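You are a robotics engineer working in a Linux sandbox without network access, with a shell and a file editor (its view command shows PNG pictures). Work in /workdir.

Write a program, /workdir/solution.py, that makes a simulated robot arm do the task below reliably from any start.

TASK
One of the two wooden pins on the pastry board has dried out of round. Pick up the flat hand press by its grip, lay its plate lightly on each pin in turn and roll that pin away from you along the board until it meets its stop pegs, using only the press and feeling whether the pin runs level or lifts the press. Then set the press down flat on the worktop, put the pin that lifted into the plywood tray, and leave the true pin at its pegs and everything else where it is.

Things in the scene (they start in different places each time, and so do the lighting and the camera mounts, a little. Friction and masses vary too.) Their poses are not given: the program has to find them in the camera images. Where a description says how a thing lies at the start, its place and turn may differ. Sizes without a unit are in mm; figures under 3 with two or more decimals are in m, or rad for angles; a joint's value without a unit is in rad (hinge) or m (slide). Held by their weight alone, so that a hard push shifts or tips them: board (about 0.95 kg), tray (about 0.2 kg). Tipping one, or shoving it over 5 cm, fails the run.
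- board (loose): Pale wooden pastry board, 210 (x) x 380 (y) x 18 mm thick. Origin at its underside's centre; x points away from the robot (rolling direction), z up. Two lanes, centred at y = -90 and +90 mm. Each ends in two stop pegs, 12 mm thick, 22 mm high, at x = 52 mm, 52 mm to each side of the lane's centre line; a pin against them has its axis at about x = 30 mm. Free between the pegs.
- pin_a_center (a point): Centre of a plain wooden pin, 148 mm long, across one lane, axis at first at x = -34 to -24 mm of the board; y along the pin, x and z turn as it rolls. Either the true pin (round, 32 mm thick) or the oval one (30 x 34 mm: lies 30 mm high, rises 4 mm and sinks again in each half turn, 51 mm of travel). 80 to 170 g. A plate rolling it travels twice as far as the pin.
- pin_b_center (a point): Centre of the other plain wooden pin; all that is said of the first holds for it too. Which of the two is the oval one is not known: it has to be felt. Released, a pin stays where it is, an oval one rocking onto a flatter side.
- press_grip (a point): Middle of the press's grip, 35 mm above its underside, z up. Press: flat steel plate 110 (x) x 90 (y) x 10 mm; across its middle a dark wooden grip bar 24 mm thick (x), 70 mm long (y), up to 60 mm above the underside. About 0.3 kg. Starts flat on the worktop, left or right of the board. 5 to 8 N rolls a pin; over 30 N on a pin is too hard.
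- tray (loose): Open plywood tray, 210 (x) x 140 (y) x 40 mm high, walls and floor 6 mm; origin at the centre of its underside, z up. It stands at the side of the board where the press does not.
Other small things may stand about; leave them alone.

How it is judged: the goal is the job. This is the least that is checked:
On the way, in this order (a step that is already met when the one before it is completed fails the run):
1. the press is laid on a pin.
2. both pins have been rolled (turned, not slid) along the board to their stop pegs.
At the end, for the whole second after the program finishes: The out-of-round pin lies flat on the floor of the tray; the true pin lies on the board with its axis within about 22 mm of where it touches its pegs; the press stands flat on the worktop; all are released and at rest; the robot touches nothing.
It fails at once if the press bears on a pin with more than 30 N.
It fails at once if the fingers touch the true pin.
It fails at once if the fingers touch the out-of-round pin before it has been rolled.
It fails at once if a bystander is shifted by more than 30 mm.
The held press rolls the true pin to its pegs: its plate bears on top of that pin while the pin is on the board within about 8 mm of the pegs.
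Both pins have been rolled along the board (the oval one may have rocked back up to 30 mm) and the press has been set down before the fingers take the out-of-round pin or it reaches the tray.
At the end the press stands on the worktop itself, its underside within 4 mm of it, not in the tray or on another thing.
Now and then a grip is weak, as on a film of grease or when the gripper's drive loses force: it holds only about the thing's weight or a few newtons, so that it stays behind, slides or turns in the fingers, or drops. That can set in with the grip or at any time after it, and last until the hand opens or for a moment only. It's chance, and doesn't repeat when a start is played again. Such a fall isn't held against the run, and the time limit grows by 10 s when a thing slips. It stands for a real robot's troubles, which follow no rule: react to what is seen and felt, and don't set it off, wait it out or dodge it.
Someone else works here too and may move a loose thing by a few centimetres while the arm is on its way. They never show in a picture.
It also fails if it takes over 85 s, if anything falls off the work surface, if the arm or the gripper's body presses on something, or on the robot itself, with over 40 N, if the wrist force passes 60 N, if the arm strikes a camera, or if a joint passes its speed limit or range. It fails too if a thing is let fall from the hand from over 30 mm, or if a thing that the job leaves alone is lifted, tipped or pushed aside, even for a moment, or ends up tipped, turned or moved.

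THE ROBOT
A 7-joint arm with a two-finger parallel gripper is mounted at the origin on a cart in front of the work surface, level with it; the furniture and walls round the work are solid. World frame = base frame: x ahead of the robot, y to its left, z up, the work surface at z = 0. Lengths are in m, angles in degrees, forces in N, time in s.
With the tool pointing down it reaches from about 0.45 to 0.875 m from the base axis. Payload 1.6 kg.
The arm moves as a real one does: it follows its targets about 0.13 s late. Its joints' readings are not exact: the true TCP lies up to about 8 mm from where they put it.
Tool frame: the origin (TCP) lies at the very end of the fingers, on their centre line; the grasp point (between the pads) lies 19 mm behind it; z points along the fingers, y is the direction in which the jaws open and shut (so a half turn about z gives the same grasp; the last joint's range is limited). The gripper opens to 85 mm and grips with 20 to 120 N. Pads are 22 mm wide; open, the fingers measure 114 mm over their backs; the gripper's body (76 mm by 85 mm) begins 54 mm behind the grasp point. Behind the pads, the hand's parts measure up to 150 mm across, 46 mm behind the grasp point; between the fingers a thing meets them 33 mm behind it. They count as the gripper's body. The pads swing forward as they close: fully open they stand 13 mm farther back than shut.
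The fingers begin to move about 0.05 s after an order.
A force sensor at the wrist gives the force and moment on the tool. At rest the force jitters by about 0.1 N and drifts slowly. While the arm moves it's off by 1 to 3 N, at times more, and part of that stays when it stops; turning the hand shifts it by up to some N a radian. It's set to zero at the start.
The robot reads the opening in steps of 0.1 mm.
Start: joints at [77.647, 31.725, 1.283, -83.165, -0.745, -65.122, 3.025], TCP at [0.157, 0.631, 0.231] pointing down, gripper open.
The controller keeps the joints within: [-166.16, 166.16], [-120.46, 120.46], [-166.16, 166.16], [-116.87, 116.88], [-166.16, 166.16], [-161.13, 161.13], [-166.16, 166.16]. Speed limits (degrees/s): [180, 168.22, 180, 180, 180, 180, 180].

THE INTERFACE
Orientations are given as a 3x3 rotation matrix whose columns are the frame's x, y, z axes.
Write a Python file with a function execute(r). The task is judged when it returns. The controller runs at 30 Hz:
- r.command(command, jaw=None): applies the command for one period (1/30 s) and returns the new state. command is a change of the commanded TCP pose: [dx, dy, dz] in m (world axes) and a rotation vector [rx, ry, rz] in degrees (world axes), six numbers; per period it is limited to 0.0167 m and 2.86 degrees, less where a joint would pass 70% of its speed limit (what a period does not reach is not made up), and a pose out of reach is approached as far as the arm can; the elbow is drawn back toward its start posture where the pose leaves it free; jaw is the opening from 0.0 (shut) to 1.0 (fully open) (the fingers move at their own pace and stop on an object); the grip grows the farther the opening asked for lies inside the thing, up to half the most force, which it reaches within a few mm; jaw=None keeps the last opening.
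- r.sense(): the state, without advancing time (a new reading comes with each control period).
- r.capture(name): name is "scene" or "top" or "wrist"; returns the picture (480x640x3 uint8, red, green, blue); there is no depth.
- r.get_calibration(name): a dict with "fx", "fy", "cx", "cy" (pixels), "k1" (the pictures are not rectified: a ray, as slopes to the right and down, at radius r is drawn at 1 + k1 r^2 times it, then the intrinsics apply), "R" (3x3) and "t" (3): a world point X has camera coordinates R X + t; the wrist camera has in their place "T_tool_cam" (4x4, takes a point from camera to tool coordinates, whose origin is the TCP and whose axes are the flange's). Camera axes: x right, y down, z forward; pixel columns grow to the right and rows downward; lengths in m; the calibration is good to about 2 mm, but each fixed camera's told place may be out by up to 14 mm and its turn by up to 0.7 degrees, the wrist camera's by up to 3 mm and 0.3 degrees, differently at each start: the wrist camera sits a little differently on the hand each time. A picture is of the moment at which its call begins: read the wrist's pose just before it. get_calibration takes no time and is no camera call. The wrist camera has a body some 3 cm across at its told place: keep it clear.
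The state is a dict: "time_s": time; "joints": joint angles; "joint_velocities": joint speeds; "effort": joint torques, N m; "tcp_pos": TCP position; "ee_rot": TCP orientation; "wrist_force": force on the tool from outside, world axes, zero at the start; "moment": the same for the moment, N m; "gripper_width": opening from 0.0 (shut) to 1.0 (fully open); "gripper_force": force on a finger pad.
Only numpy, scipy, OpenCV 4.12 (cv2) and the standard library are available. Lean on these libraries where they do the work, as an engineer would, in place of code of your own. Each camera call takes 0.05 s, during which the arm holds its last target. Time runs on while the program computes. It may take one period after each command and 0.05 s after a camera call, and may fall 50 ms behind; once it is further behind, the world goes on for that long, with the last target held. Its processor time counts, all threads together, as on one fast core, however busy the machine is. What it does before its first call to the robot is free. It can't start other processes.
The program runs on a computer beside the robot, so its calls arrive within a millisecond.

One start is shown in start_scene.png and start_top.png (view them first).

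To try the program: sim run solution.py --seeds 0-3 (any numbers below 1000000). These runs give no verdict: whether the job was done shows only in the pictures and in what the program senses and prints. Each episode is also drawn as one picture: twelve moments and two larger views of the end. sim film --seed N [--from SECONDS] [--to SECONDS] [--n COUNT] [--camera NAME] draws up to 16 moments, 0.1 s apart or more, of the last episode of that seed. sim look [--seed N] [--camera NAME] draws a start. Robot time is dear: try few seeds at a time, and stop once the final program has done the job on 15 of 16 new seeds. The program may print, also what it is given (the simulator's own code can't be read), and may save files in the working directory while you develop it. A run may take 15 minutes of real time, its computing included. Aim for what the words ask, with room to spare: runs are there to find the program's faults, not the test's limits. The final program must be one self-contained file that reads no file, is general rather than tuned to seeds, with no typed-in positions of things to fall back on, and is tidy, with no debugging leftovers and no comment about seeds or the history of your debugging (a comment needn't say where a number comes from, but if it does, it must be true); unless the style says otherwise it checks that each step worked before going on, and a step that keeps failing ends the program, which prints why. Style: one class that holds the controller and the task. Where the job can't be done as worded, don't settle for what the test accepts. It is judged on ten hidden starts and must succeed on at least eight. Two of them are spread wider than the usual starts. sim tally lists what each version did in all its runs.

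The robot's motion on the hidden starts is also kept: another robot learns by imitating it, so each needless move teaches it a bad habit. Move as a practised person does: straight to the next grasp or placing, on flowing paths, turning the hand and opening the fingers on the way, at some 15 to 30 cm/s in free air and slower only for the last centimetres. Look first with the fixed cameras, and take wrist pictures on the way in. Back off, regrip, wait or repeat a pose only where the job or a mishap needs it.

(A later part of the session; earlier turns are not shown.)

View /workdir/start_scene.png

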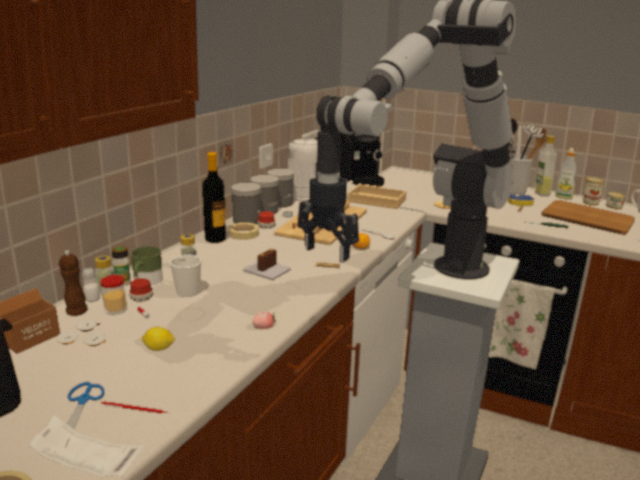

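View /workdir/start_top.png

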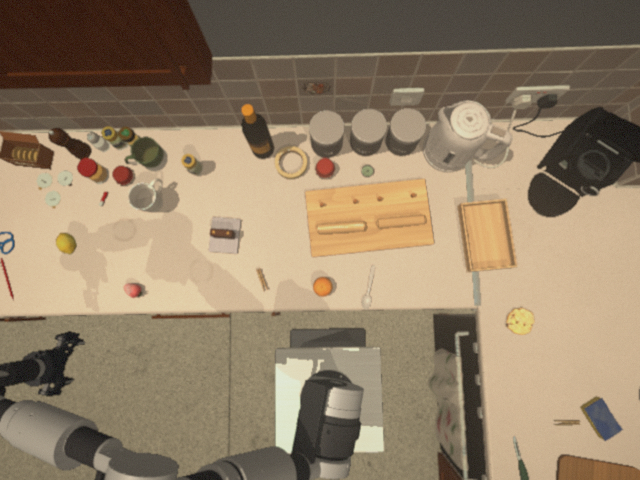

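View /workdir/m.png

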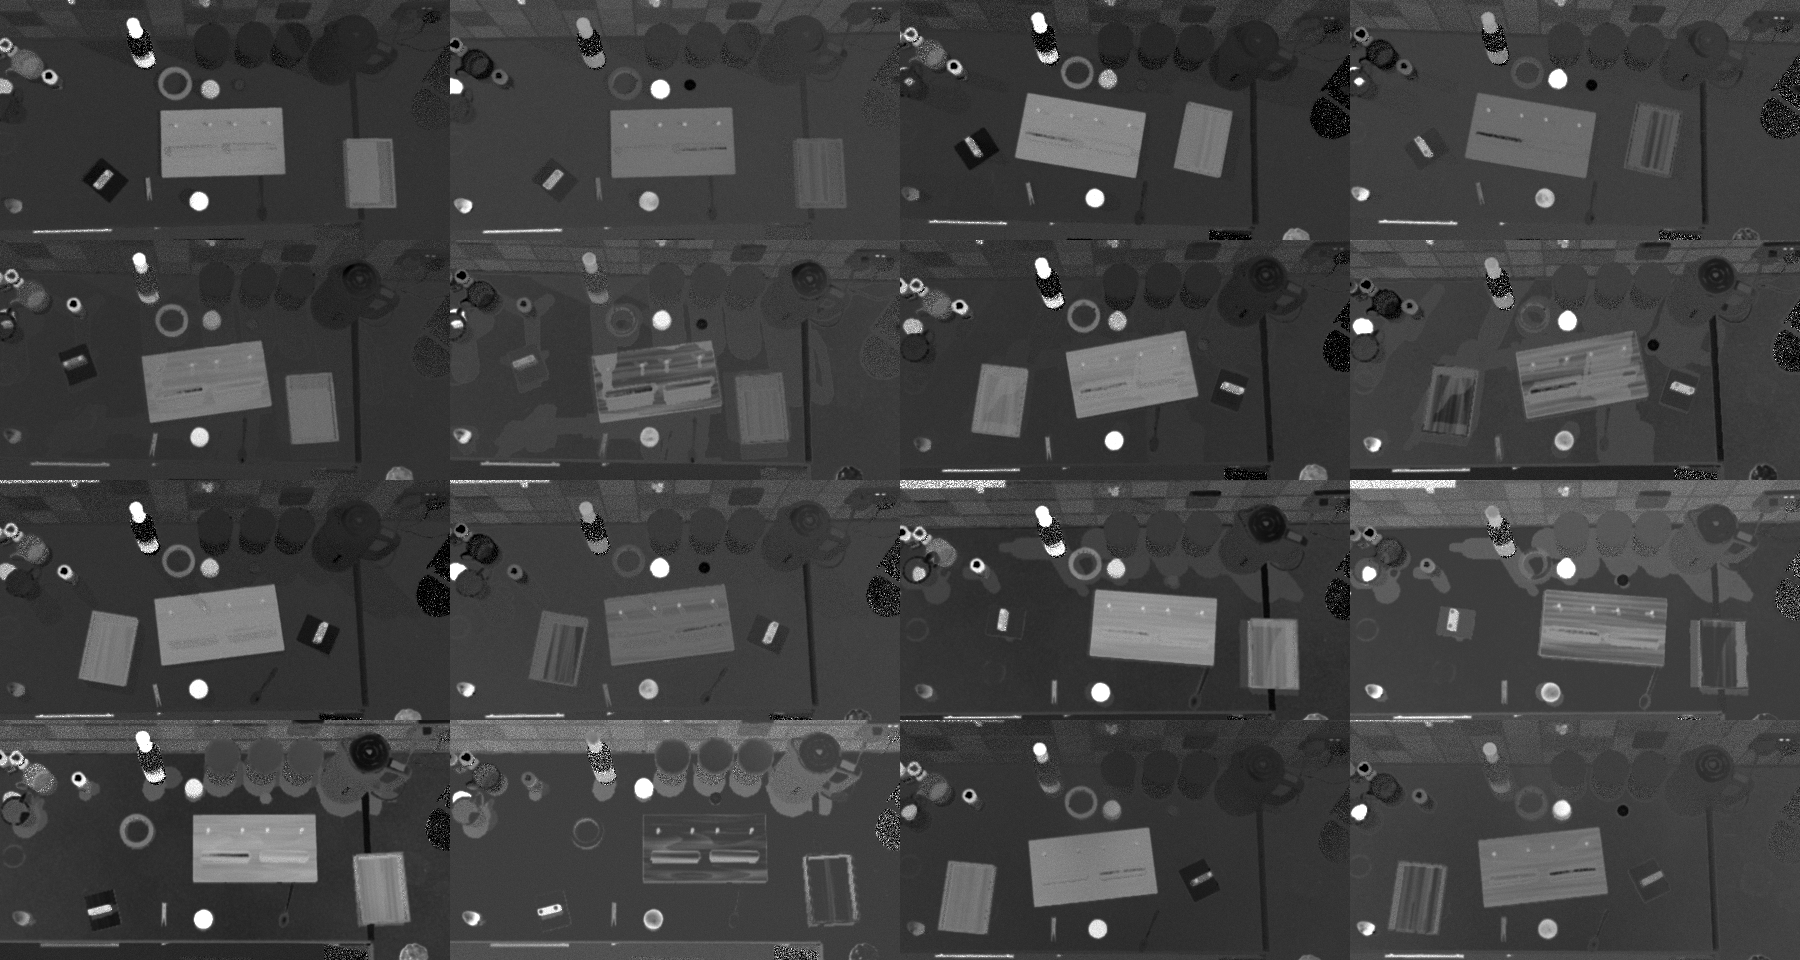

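```bash
cd /workdir; cat > vis.py <<'E'
import cv2, numpy as np
from scipy.spatial.transform import Rotation

def rot2(a):
    c,s=np.cos(a),np.sin(a); return np.array([[c,-s],[s,c]])

class View:
    def __init__(s,img,cal,state=None):
        s.img=img; s.f=np.array([cal['fx'],cal['fy']]); s.c=np.array([cal['cx'],cal['cy']]); s.k1=cal['k1']
        if state is None:
            s.R=np.array(cal['R']); s.t=np.array(cal['t'])
        else:
            T=np.array(cal['T_tool_cam']); Rw=state['ee_rot']@T[:3,:3]; p=state['tcp_pos']+state['ee_rot']@T[:3,3]
            s.R=Rw.T; s.t=-Rw.T@p
        s.eye=-s.R.T@s.t
    def project(s,P):
        q=P@s.R.T+s.t; u=q[...,:2]/np.maximum(q[...,2:],1e-3)
        return u*(1+s.k1*(u*u).sum(-1,keepdims=True))*s.f+s.c
    def plan(s,img,x0,y0,nx,ny,z,res):
        X,Y=np.meshgrid(x0+res*np.arange(nx),y0+res*np.arange(ny))
        uv=s.project(np.stack([X,Y,np.full_like(X,z)],-1)).astype(np.float32)
        return cv2.remap(img,uv,None,cv2.INTER_LINEAR)

def box(size,yaw,res,half):
    g=np.arange(-half,half+1)*res; X,Y=np.meshgrid(g,g)
    u=np.abs(X*np.cos(yaw)+Y*np.sin(yaw)); v=np.abs(-X*np.sin(yaw)+Y*np.cos(yaw))
    return (np.clip((size[0]/2-u)/res+.5,0,1)*np.clip((size[1]/2-v)/res+.5,0,1)).astype(np.float32)

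def coarse(v):
    res=.004; x0,y0,nx,ny=.30,-.8,150,400
    L=np.log(v.img.astype(np.float32)+4)
    yel=(L[...,0]+L[...,1])/2-L[...,2]; lum=L.mean(-1); red=L[...,0]-L[...,2]
    pl=lambda a,z:v.plan(a,x0,y0,nx,ny,z,res)
    ref=lambda a:np.median(pl(a,0)[50:350,30:110])
    yel-=ref(yel); lum-=ref(lum); red-=ref(red)
    wood=np.clip((yel-.06)/.12,0,1)
    def best(m,size,ring,yaws):
        half=int((np.hypot(*size)/2+ring*1.5)/res)+1; top=(-9,)
        for a in yaws:
            i=box(size,a,res,half); o=box(np.add(size,2*ring),a,res,half)-i
            sc=cv2.filter2D(m,-1,i/i.sum()-o/o.sum(),borderType=cv2.BORDER_CONSTANT)
            _,mx,_,loc=cv2.minMaxLoc(sc)
            if mx>top[0]: top=(mx,x0+loc[0]*res,y0+loc[1]*res,a)
        return top
    def erase(m,p,size):
        X,Y=np.meshgrid(x0+res*np.arange(nx)-p[1],y0+res*np.arange(ny)-p[2])
        u=np.abs(X*np.cos(p[3])+Y*np.sin(p[3])); w=np.abs(-X*np.sin(p[3])+Y*np.cos(p[3]))
        m[(u<size[0]/2)&(w<size[1]/2)]=0; return m
    b=best(pl(wood,.018),(.21,.38),.016,np.radians(np.arange(-30,31,2)))
    t=best(erase(pl(wood,.035),b,(.23,.40)),(.21,.14),.016,np.radians(np.arange(-90,90,3)))
    dark=np.clip((-lum-.3)/.4,0,1)*np.clip((red-.05)/.15,0,1)
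    m=erase(erase(pl(dark,.055),b,(.23,.4)),t,(.23,.16))
    p=best(m,(.026,.072),.016,np.radians(np.arange(-90,90,6)))
    return b,t,p,dark

def draw(im,v,p,size,z,col):
    c=np.array([[1,1],[1,-1],[-1,-1],[-1,1]])*np.array(size)/2@rot2(p[2]).T+p[:2]
    uv=v.project(np.c_[c,np.full(4,z)])
    cv2.polylines(im,[(uv*16).astype(np.int32)],True,col,1,cv2.LINE_AA,4)
E
cat > t2.py <<'E'
from vis import *
import pickle,glob,time
cal=pickle.load(open(sorted(glob.glob('data/p0*'))[0],'rb'))['top'][1]
out=[]
for i in range(48):
    im=cv2.imread('tops/%d.png'%i); v=View(im[...,::-1].copy(),cal)
    t0=time.process_time(); b,t,p,d=coarse(v)
    print(i,np.round(b,2),np.round(t,2),np.round(p,2),round(time.process_time()-t0,2))
    draw(im,v,np.array(b[1:]),(.21,.38),.018,(255,0,0));draw(im,v,np.array(t[1:]),(.21,.14),.035,(0,160,0));draw(im,v,np.array(p[1:]),(.11,.09),.01,(0,0,255))
    out.append(im[120:320,130:530])
cv2.imwrite('m.png',np.vstack([np.hstack(out[i:i+5]) for i in range(0,45,5)]))
E
python3 t2.py
```

View /workdir/m.png

```text
0 [ 0.93  0.54 -0.03 -0.17] [ 0.86  0.5  -0.33 -0.21] [0.74 0.37 0.36 1.47] 0.54
1 [0.9  0.54 0.1  0.17] [0.8  0.44 0.48 0.1 ] [ 0.77  0.46 -0.31  0.73] 0.47
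2 [ 0.95  0.53 -0.02 -0.07] [0.85 0.46 0.46 0.16] [ 0.82  0.58 -0.3  -1.57] 0.47
3 [0.95 0.54 0.02 0.03] [ 0.88  0.53  0.42 -0.21] [ 0.8   0.49 -0.28 -1.57] 0.48
4 [ 0.9   0.49  0.   -0.1 ] [ 0.81  0.52 -0.38  0.1 ] [0.83 0.48 0.4  0.31] 0.47
5 [ 0.94  0.51 -0.06 -0.07] [0.91 0.62 0.33 0.05] [ 0.81  0.59 -0.34 -0.42] 0.47
6 [ 0.95  0.52  0.04 -0.07] [ 0.9   0.5  -0.28  0.  ] [ 0.71  0.48  0.39 -1.36] 0.46
7 [ 0.88  0.57  0.02 -0.07] [ 0.84  0.52 -0.36 -0.1 ] [0.79 0.56 0.36 0.84] 0.5
8 [0.94 0.49 0.14 0.14] [ 0.84  0.5  -0.38  0.21] [0.76 0.48 0.52 0.94] 0.5
9 [ 0.94  0.58 -0.04  0.07] [ 0.82  0.48 -0.46 -0.1 ] [0.8  0.49 0.35 0.1 ] 0.51
10 [ 0.92  0.53  0.01 -0.1 ] [ 0.9   0.57 -0.38 -0.1 ] [0.66 0.6  0.43 1.05] 0.51
11 [0.93 0.52 0.   0.07] [ 0.82  0.42 -0.37  0.16] [ 0.75  0.44  0.38 -0.94] 0.5
12 [0.95 0.53 0.08 0.07] [ 0.92  0.52 -0.26  0.05] [0.79 0.51 0.46 0.63] 0.49
13 [ 0.9   0.57  0.   -0.07] [ 0.86  0.47 -0.29 -0.1 ] [0.62 0.8  0.21 0.  ] 0.51
14 [0.93 0.53 0.02 0.14] [0.91 0.6  0.33 0.  ] [ 0.74  0.48 -0.36  0.21] 0.5
15 [ 0.92  0.55  0.04 -0.17] [ 0.78  0.55 -0.38 -0.05] [0.68 0.48 0.41 0.84] 0.45
16 [ 0.94  0.52  0.09 -0.07] [ 0.86  0.56 -0.28  0.16] [ 0.79  0.6   0.41 -0.21] 0.48
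17 [ 0.89  0.56 -0.09 -0.03] [ 0.81  0.52 -0.4  -0.1 ] [0.65 0.56 0.46 0.21] 0.5
18 [ 0.95  0.58 -0.11  0.17] [ 0.87  0.5  -0.41 -0.1 ] [ 0.71  0.5   0.32 -0.1 ] 0.55
19 [ 0.95  0.55  0.15 -0.14] [ 0.87  0.49  0.5  -0.16] [ 0.73  0.5  -0.36 -0.1 ] 0.5
20 [ 0.95  0.53 -0.01  0.03] [ 0.86  0.44 -0.45  0.  ] [0.78 0.42 0.34 0.84] 0.49
21 [ 0.94  0.53  0.04 -0.17] [ 0.87  0.45  0.4  -0.05] [ 0.74  0.41 -0.24 -0.63] 0.5
22 [ 0.93  0.53 -0.03  0.03] [ 0.89  0.42  0.28 -0.05] [ 0.72  0.52 -0.3   0.1 ] 0.48
23 [ 0.95  0.56  0.12 -0.17] [ 0.9   0.54 -0.25 -0.21] [ 0.74  0.51  0.43 -0.94] 0.48
24 [ 0.9   0.58 -0.11  0.  ] [ 0.69  0.45 -0.48  0.05] [0.8  0.38 0.35 0.21] 0.53
25 [0.95 0.54 0.04 0.14] [ 0.9   0.45 -0.28  0.05] [0.63 0.79 0.22 0.  ] 0.56
26 [ 0.95  0.55 -0.02  0.07] [ 0.9   0.41  0.42 -0.1 ] [ 0.7   0.53 -0.31  1.47] 0.55
27 [ 0.94  0.53  0.05 -0.1 ] [ 0.92  0.53 -0.28  0.05] [ 0.82  0.56  0.49 -0.94] 0.63
28 [ 0.93  0.56  0.08 -0.14] [ 0.78  0.43  0.49 -0.1 ] [ 0.68  0.64 -0.24  0.84] 0.53
29 [ 0.95  0.5  -0.03  0.  ] [ 0.88  0.58  0.38 -0.1 ] [ 0.75  0.37 -0.31  1.36] 0.51
30 [0.95 0.54 0.   0.  ] [ 0.86  0.63  0.35 -0.16] [ 0.72  0.47 -0.3   0.94] 0.49
31 [ 0.94  0.52  0.03 -0.03] [ 0.86  0.56 -0.37  0.16] [0.81 0.54 0.38 0.42] 0.48
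32 [0.95 0.54 0.15 0.17] [0.86 0.48 0.44 0.1 ] [ 0.81  0.49 -0.47  1.05] 0.48
33 [ 0.95  0.52 -0.1  -0.07] [ 0.78  0.43 -0.46 -0.05] [0.8  0.53 0.35 1.47] 0.49
34 [ 0.92  0.54  0.03 -0.03] [ 0.81  0.54 -0.43  0.05] [ 0.66  0.7   0.65 -0.94] 0.49
35 [0.95 0.52 0.06 0.14] [0.87 0.49 0.39 0.05] [ 0.63  0.51 -0.28 -1.57] 0.49
36 [ 0.94  0.54  0.02 -0.03] [0.91 0.52 0.37 0.16] [ 0.71  0.54 -0.34  0.42] 0.49
37 [ 0.93  0.54 -0.03  0.03] [ 0.9   0.44 -0.36  0.  ] [ 0.79  0.52  0.31 -1.05] 0.5
38 [0.92 0.53 0.   0.03] [ 0.83  0.52 -0.36  0.  ] [0.73 0.55 0.29 0.52] 0.5
39 [ 0.94  0.56  0.04 -0.07] [0.9  0.6  0.36 0.16] [ 0.75  0.56 -0.29  0.42] 0.5
40 [ 0.93  0.54  0.02 -0.17] [ 0.89  0.42  0.34 -0.16] [ 0.72  0.57 -0.34 -0.42] 0.51
41 [0.94 0.52 0.08 0.1 ] [ 0.86  0.42  0.46 -0.1 ] [0.62 0.75 0.55 0.84] 0.52
42 [ 0.95  0.52 -0.06  0.03] [ 0.86  0.45 -0.35  0.05] [0.62 0.55 0.32 0.63] 0.52
43 [ 0.94  0.58 -0.02  0.14] [0.95 0.43 0.28 0.  ] [ 0.79  0.55 -0.34 -1.57] 0.52
44 [ 0.94  0.56 -0.04  0.17] [ 0.88  0.48  0.36 -0.1 ] [ 0.78  0.51 -0.33 -0.31] 0.5
45 [0.94 0.52 0.   0.14] [ 0.9   0.45  0.33 -0.16] [ 0.76  0.5  -0.3   1.15] 0.48
46 [ 0.9   0.56 -0.12  0.07] [ 0.78  0.47 -0.42 -0.05] [0.84 0.4  0.44 0.31] 0.52
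47 [ 0.9   0.56  0.06 -0.1 ] [0.82 0.52 0.5  0.05] [ 0.79  0.6  -0.35  0.21] 0.47
```

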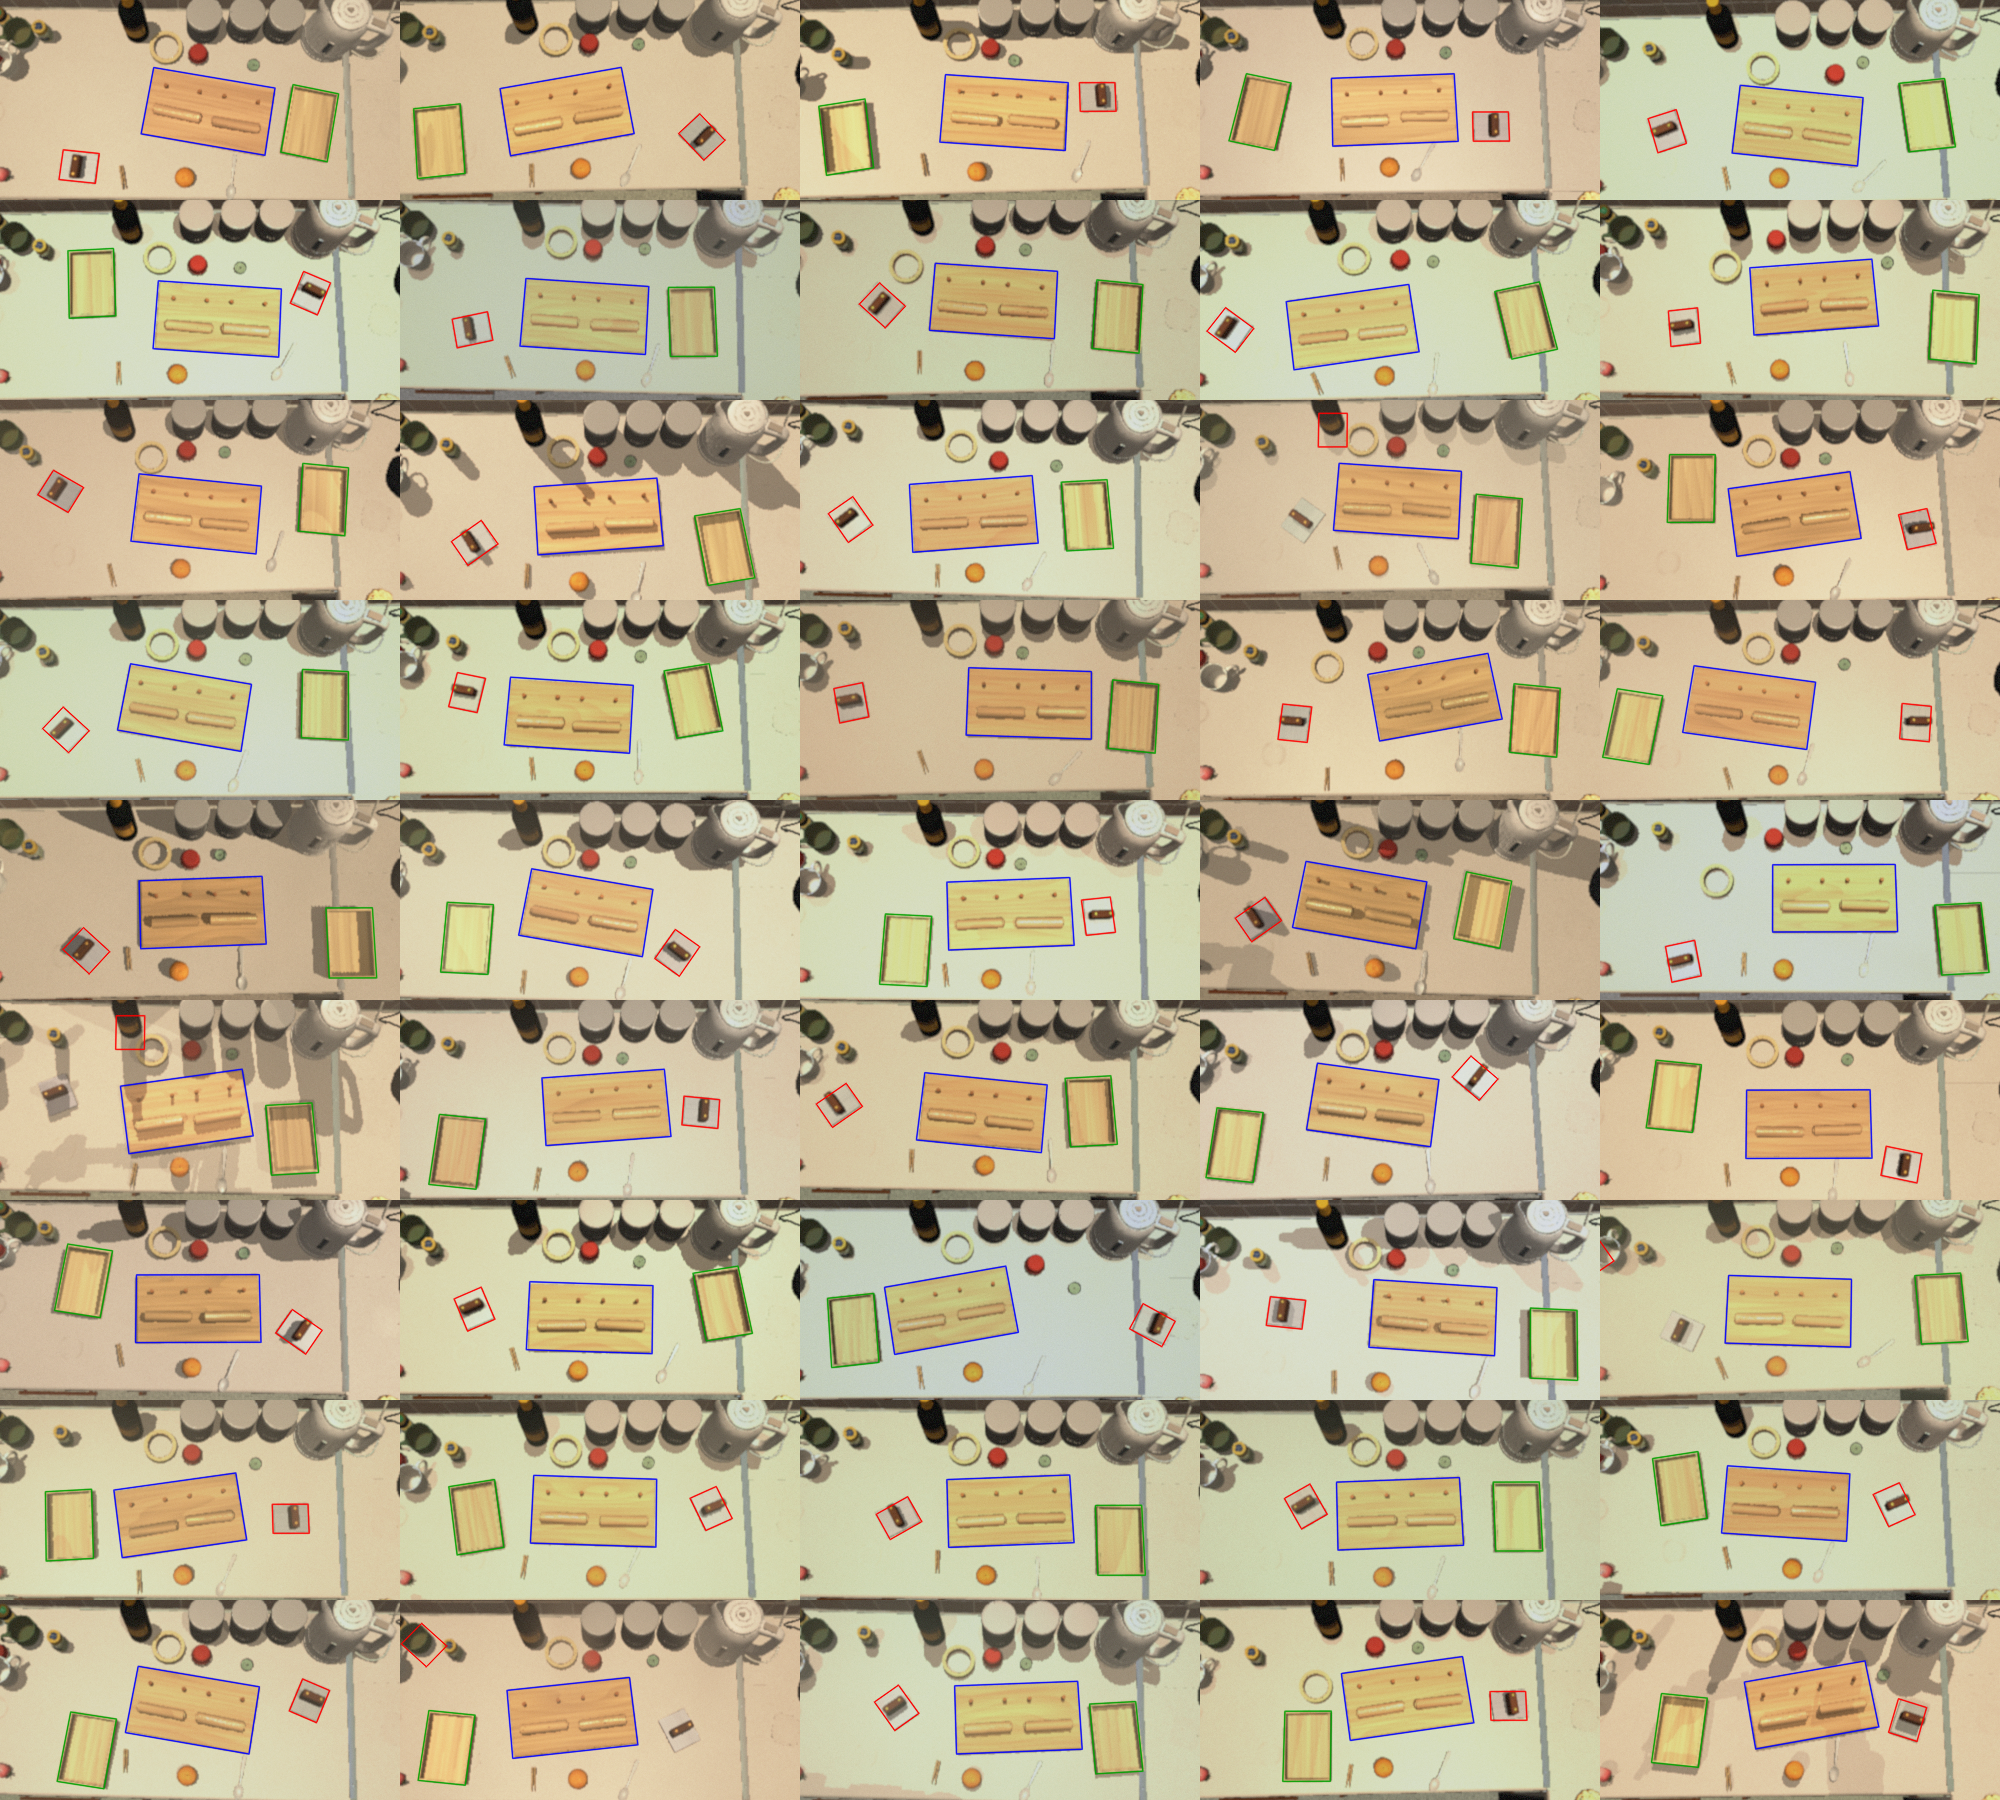

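```bash
cd /workdir; cat vis.py > probe1.py; cat >> probe1.py <<'E'

import pickle
def execute(r):
    cal={n:r.get_calibration(n) for n in ('top','wrist','scene')}
    top=r.capture('top'); b,t,p,_=coarse(View(top,cal['top'])); print(b,t,p)
    s=r.sense(); cmd=np.r_[s['tcp_pos'],np.arctan2(s['ee_rot'][1,0],s['ee_rot'][0,0])]
    log=[]; pics=[]
    def snap(tag):
        s=r.sense(); pics.append((tag,s,r.capture('wrist')))
    def go(g,T,jaw=None,snaps=()):
        nonlocal cmd
        a=cmd.copy(); g=np.array(g,float); n=int(T*30)
        for i in range(1,n+1):
            u=i/n; q=a+(g-a)*u**3*(10-15*u+6*u*u)
            rr=np.hypot(*q[:2])
            if rr<.47: q[:2]*=.47/rr
            d=q-cmd; cmd=q
            s=r.command([*d[:3],0,0,np.degrees(d[3])],jaw); log.append((cmd.copy(),s))
            if i in [int(k*n) for k in snaps]: snap('mv')
    def wait(n):
        for i in range(n): log.append((cmd.copy(),r.command([0]*6)))
    side=np.sign(p[2]-b[2])
    def near(yaw,x,y): 
        az=np.arctan2(y,x); return az+(yaw-az+np.pi/2)%np.pi-np.pi/2
    gy=near(p[3]+np.pi/2,p[1],p[2])
    go([p[1],p[2],.17,gy],3.0 if side>0 else 4.5,.75,(.6,.8)); wait(8); snap('press17')
    go([p[1],p[2],.10,gy],.8,None,(.5,)); wait(8); snap('press10')
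    yaw=b[3]-side*np.pi/2
    B=lambda x,y:np.array(b[1:3])+rot2(b[3])@[x,y]
    go([*B(-.06,side*.09),.13,yaw],2.2,.4,(.5,.7)); wait(8); snap('lane1')
    go([*B(.03,-side*.09),.10,yaw],1.3,.6,(.5,)); wait(8); snap('lane2')
    go([t[1],t[2],.12,(t[3]-yaw+np.pi/2)%np.pi-np.pi/2+yaw],2.0,.4,(.5,.7)); wait(8); snap('tray')
    pickle.dump(dict(cal=cal,top=top,log=log,pics=pics,b=b,t=t,p=p),open('data/p1_%d_%d.pkl'%(p[1]*1000,p[2]*1000),'wb'))
E
sim run probe1.py --seeds 20,24,44; ls data
```

```text
seed 20: ran (13.07 s, 0.44 s of it while the program computed)
  peaks (forces smoothed over 0.04 s; joint_speed as a share of its limit): {'wrist_N': 1.37, 'joint_speed': 0.24}; upsets: ['press was moved 26 mm at 2.2 s']
  printed:
    (0.9155347943305969, 0.512, -0.052000000000000046, np.float64(0.0)) (0.7851149439811707, 0.408, -0.504, np.float64(0.0)) (0.788818359375, 0.396, 0.30800000000000005, np.float64(0.8377580409572782))
seed 24: ran (13.22 s, 0.59 s of it while the program computed)
  peaks (forces smoothed over 0.04 s; joint_speed as a share of its limit): {'wrist_N': 1.31, 'joint_speed': 0.24}; upsets: ['press was moved 35 mm at 2.3 s']
  printed:
    (0.9437419772148132, 0.536, -0.09200000000000008, np.float64(0.0)) (0.7511119842529297, 0.412, -0.464, np.float64(0.05235987755982989)) (0.7908911108970642, 0.344, 0.3639999999999999, np.float64(0.20943951023931956))
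seed 44: ran (14.52 s, 0.39 s of it while the program computed)
  peaks (forces smoothed over 0.04 s; joint_speed as a share of its limit): {'wrist_N': 2.07, 'joint_speed': 0.34}
  printed:
    (0.9475886225700378, 0.552, -0.040000000000000036, np.float64(0.17453292519943295)) (0.8614866137504578, 0.472, 0.3599999999999999, np.float64(-0.10471975511965978)) (0.8064046502113342, 0.5, -0.336, np.float64(-0.3141592653589793))
seed 20 drawn, picture: /workdir/pics/film_5_20.png
seed 24 drawn, picture: /workdir/pics/film_5_24.png
seed 44 drawn, picture: /workdir/pics/film_5_44.png
3 run
p0_70669.pkl
p0_76604.pkl
p1_344_363.pkl
p1_396_308.pkl
p1_500_-336.pkl
```

View /workdir/pics/film_5_44.png

```bash
cd /workdir; cat > t3.py <<'E'
import pickle,glob,cv2,numpy as np
for k,f in enumerate(sorted(glob.glob('data/p1*'))):
    d=pickle.load(open(f,'rb')); ims=[p[2][...,::-1] for p in d['pics']][1:]
    print([ (p[0],np.round(p[1]['tcp_pos'],3)) for p in d['pics']])
    cv2.imwrite('m%d.png'%k,cv2.resize(np.vstack([np.hstack(ims[i:i+4]) for i in range(0,12,4)]),None,fx=.78,fy=.78,interpolation=cv2.INTER_AREA))
E
python3 t3.py; python3 -c "import matplotlib; print(matplotlib.__version__)"
```

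View /workdir/m0.png

View /workdir/m1.png

View /workdir/m2.png

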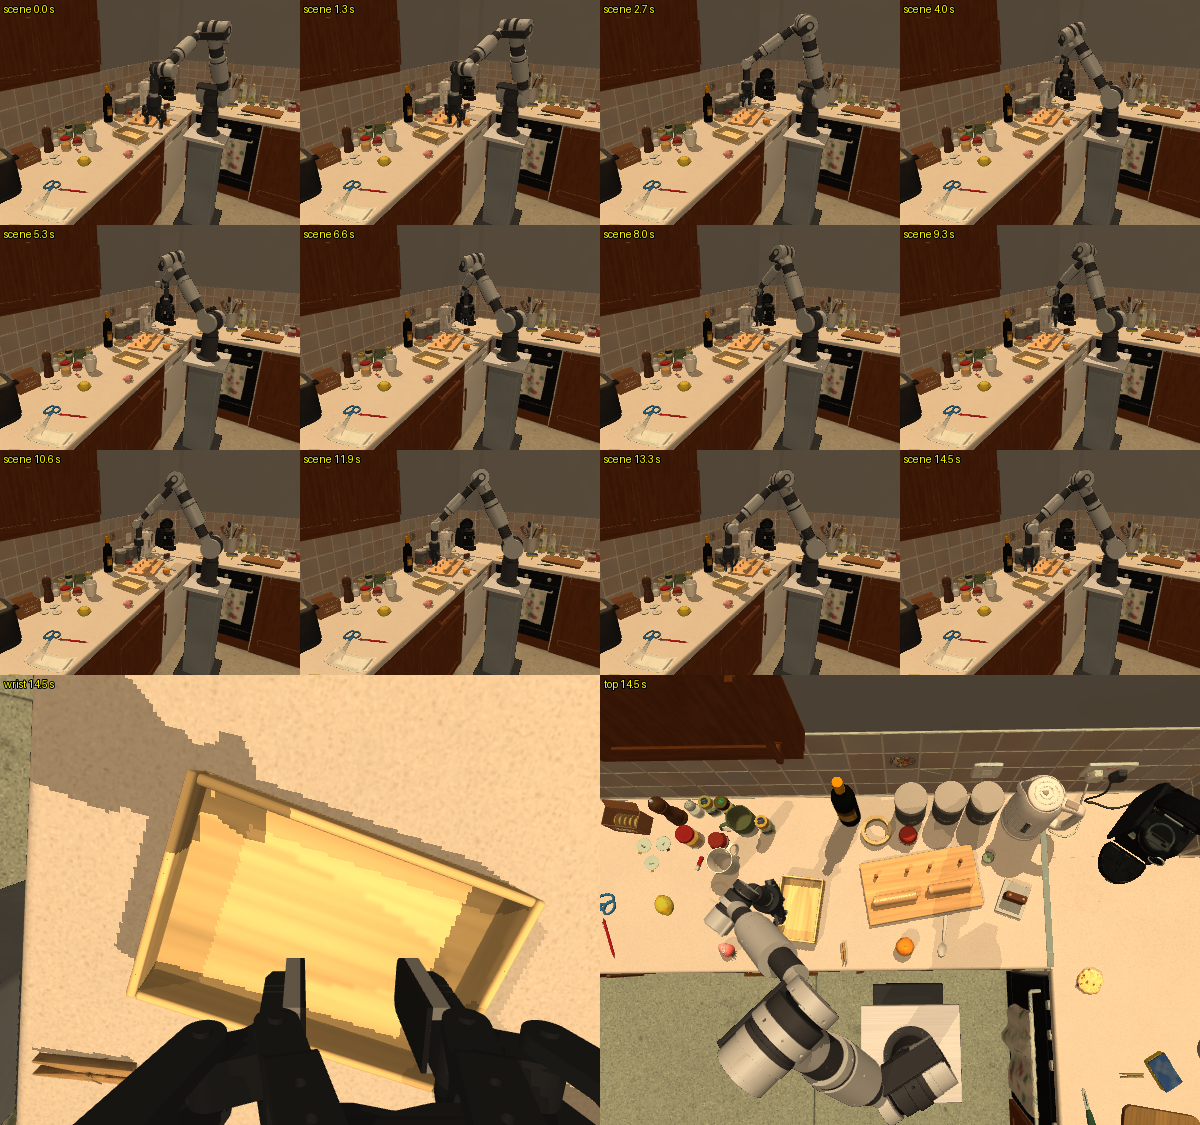

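```text
[('mv', array([0.271, 0.469, 0.195])), ('mv', array([0.326, 0.39 , 0.177])), ('press17', array([0.345, 0.364, 0.171])), ('mv', array([0.345, 0.365, 0.155])), ('press10', array([0.344, 0.365, 0.101])), ('mv', array([0.41 , 0.23 , 0.113])), ('mv', array([0.46 , 0.096, 0.123])), ('lane1', array([ 0.476, -0.001,  0.131])), ('mv', array([ 0.505, -0.056,  0.123])), ('lane2', array([ 0.567, -0.181,  0.101])), ('mv', array([ 0.507, -0.289,  0.109])), ('mv', array([ 0.452, -0.39 ,  0.116])), ('tray', array([ 0.413, -0.463,  0.121]))]
[('mv', array([0.302, 0.435, 0.195])), ('mv', array([0.373, 0.34 , 0.178])), ('press17', array([0.396, 0.309, 0.171])), ('mv', array([0.397, 0.309, 0.155])), ('press10', array([0.396, 0.308, 0.101])), ('mv', array([0.424, 0.204, 0.113])), ('mv', array([0.457, 0.111, 0.123])), ('lane1', array([0.468, 0.04 , 0.131])), ('mv', array([ 0.491, -0.015,  0.122])), ('lane2', array([ 0.543, -0.141,  0.101])), ('mv', array([ 0.491, -0.28 ,  0.109])), ('mv', array([ 0.443, -0.41 ,  0.116])), ('tray', array([ 0.409, -0.503,  0.121]))]
[('mv', array([0.462, 0.044, 0.195])), ('mv', array([ 0.463, -0.238,  0.178])), ('press17', array([ 0.494, -0.317,  0.172])), ('mv', array([ 0.494, -0.317,  0.157])), ('press10', array([ 0.493, -0.317,  0.101])), ('mv', array([ 0.496, -0.24 ,  0.114])), ('mv', array([ 0.499, -0.172,  0.124])), ('lane1', array([ 0.502, -0.121,  0.132])), ('mv', array([ 0.519, -0.062,  0.123])), ('lane2', array([0.559, 0.072, 0.102])), ('mv', array([0.524, 0.191, 0.11 ])), ('mv', array([0.489, 0.3  , 0.118])), ('tray', array([0.465, 0.378, 0.122]))]
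Traceback (most recent call last):
  File "<string>", line 1, in <module>
    import matplotlib; print(matplotlib.__version__)
    ^^^^^^^^^^^^^^^^^
ModuleNotFoundError: No module named 'matplotlib'
```

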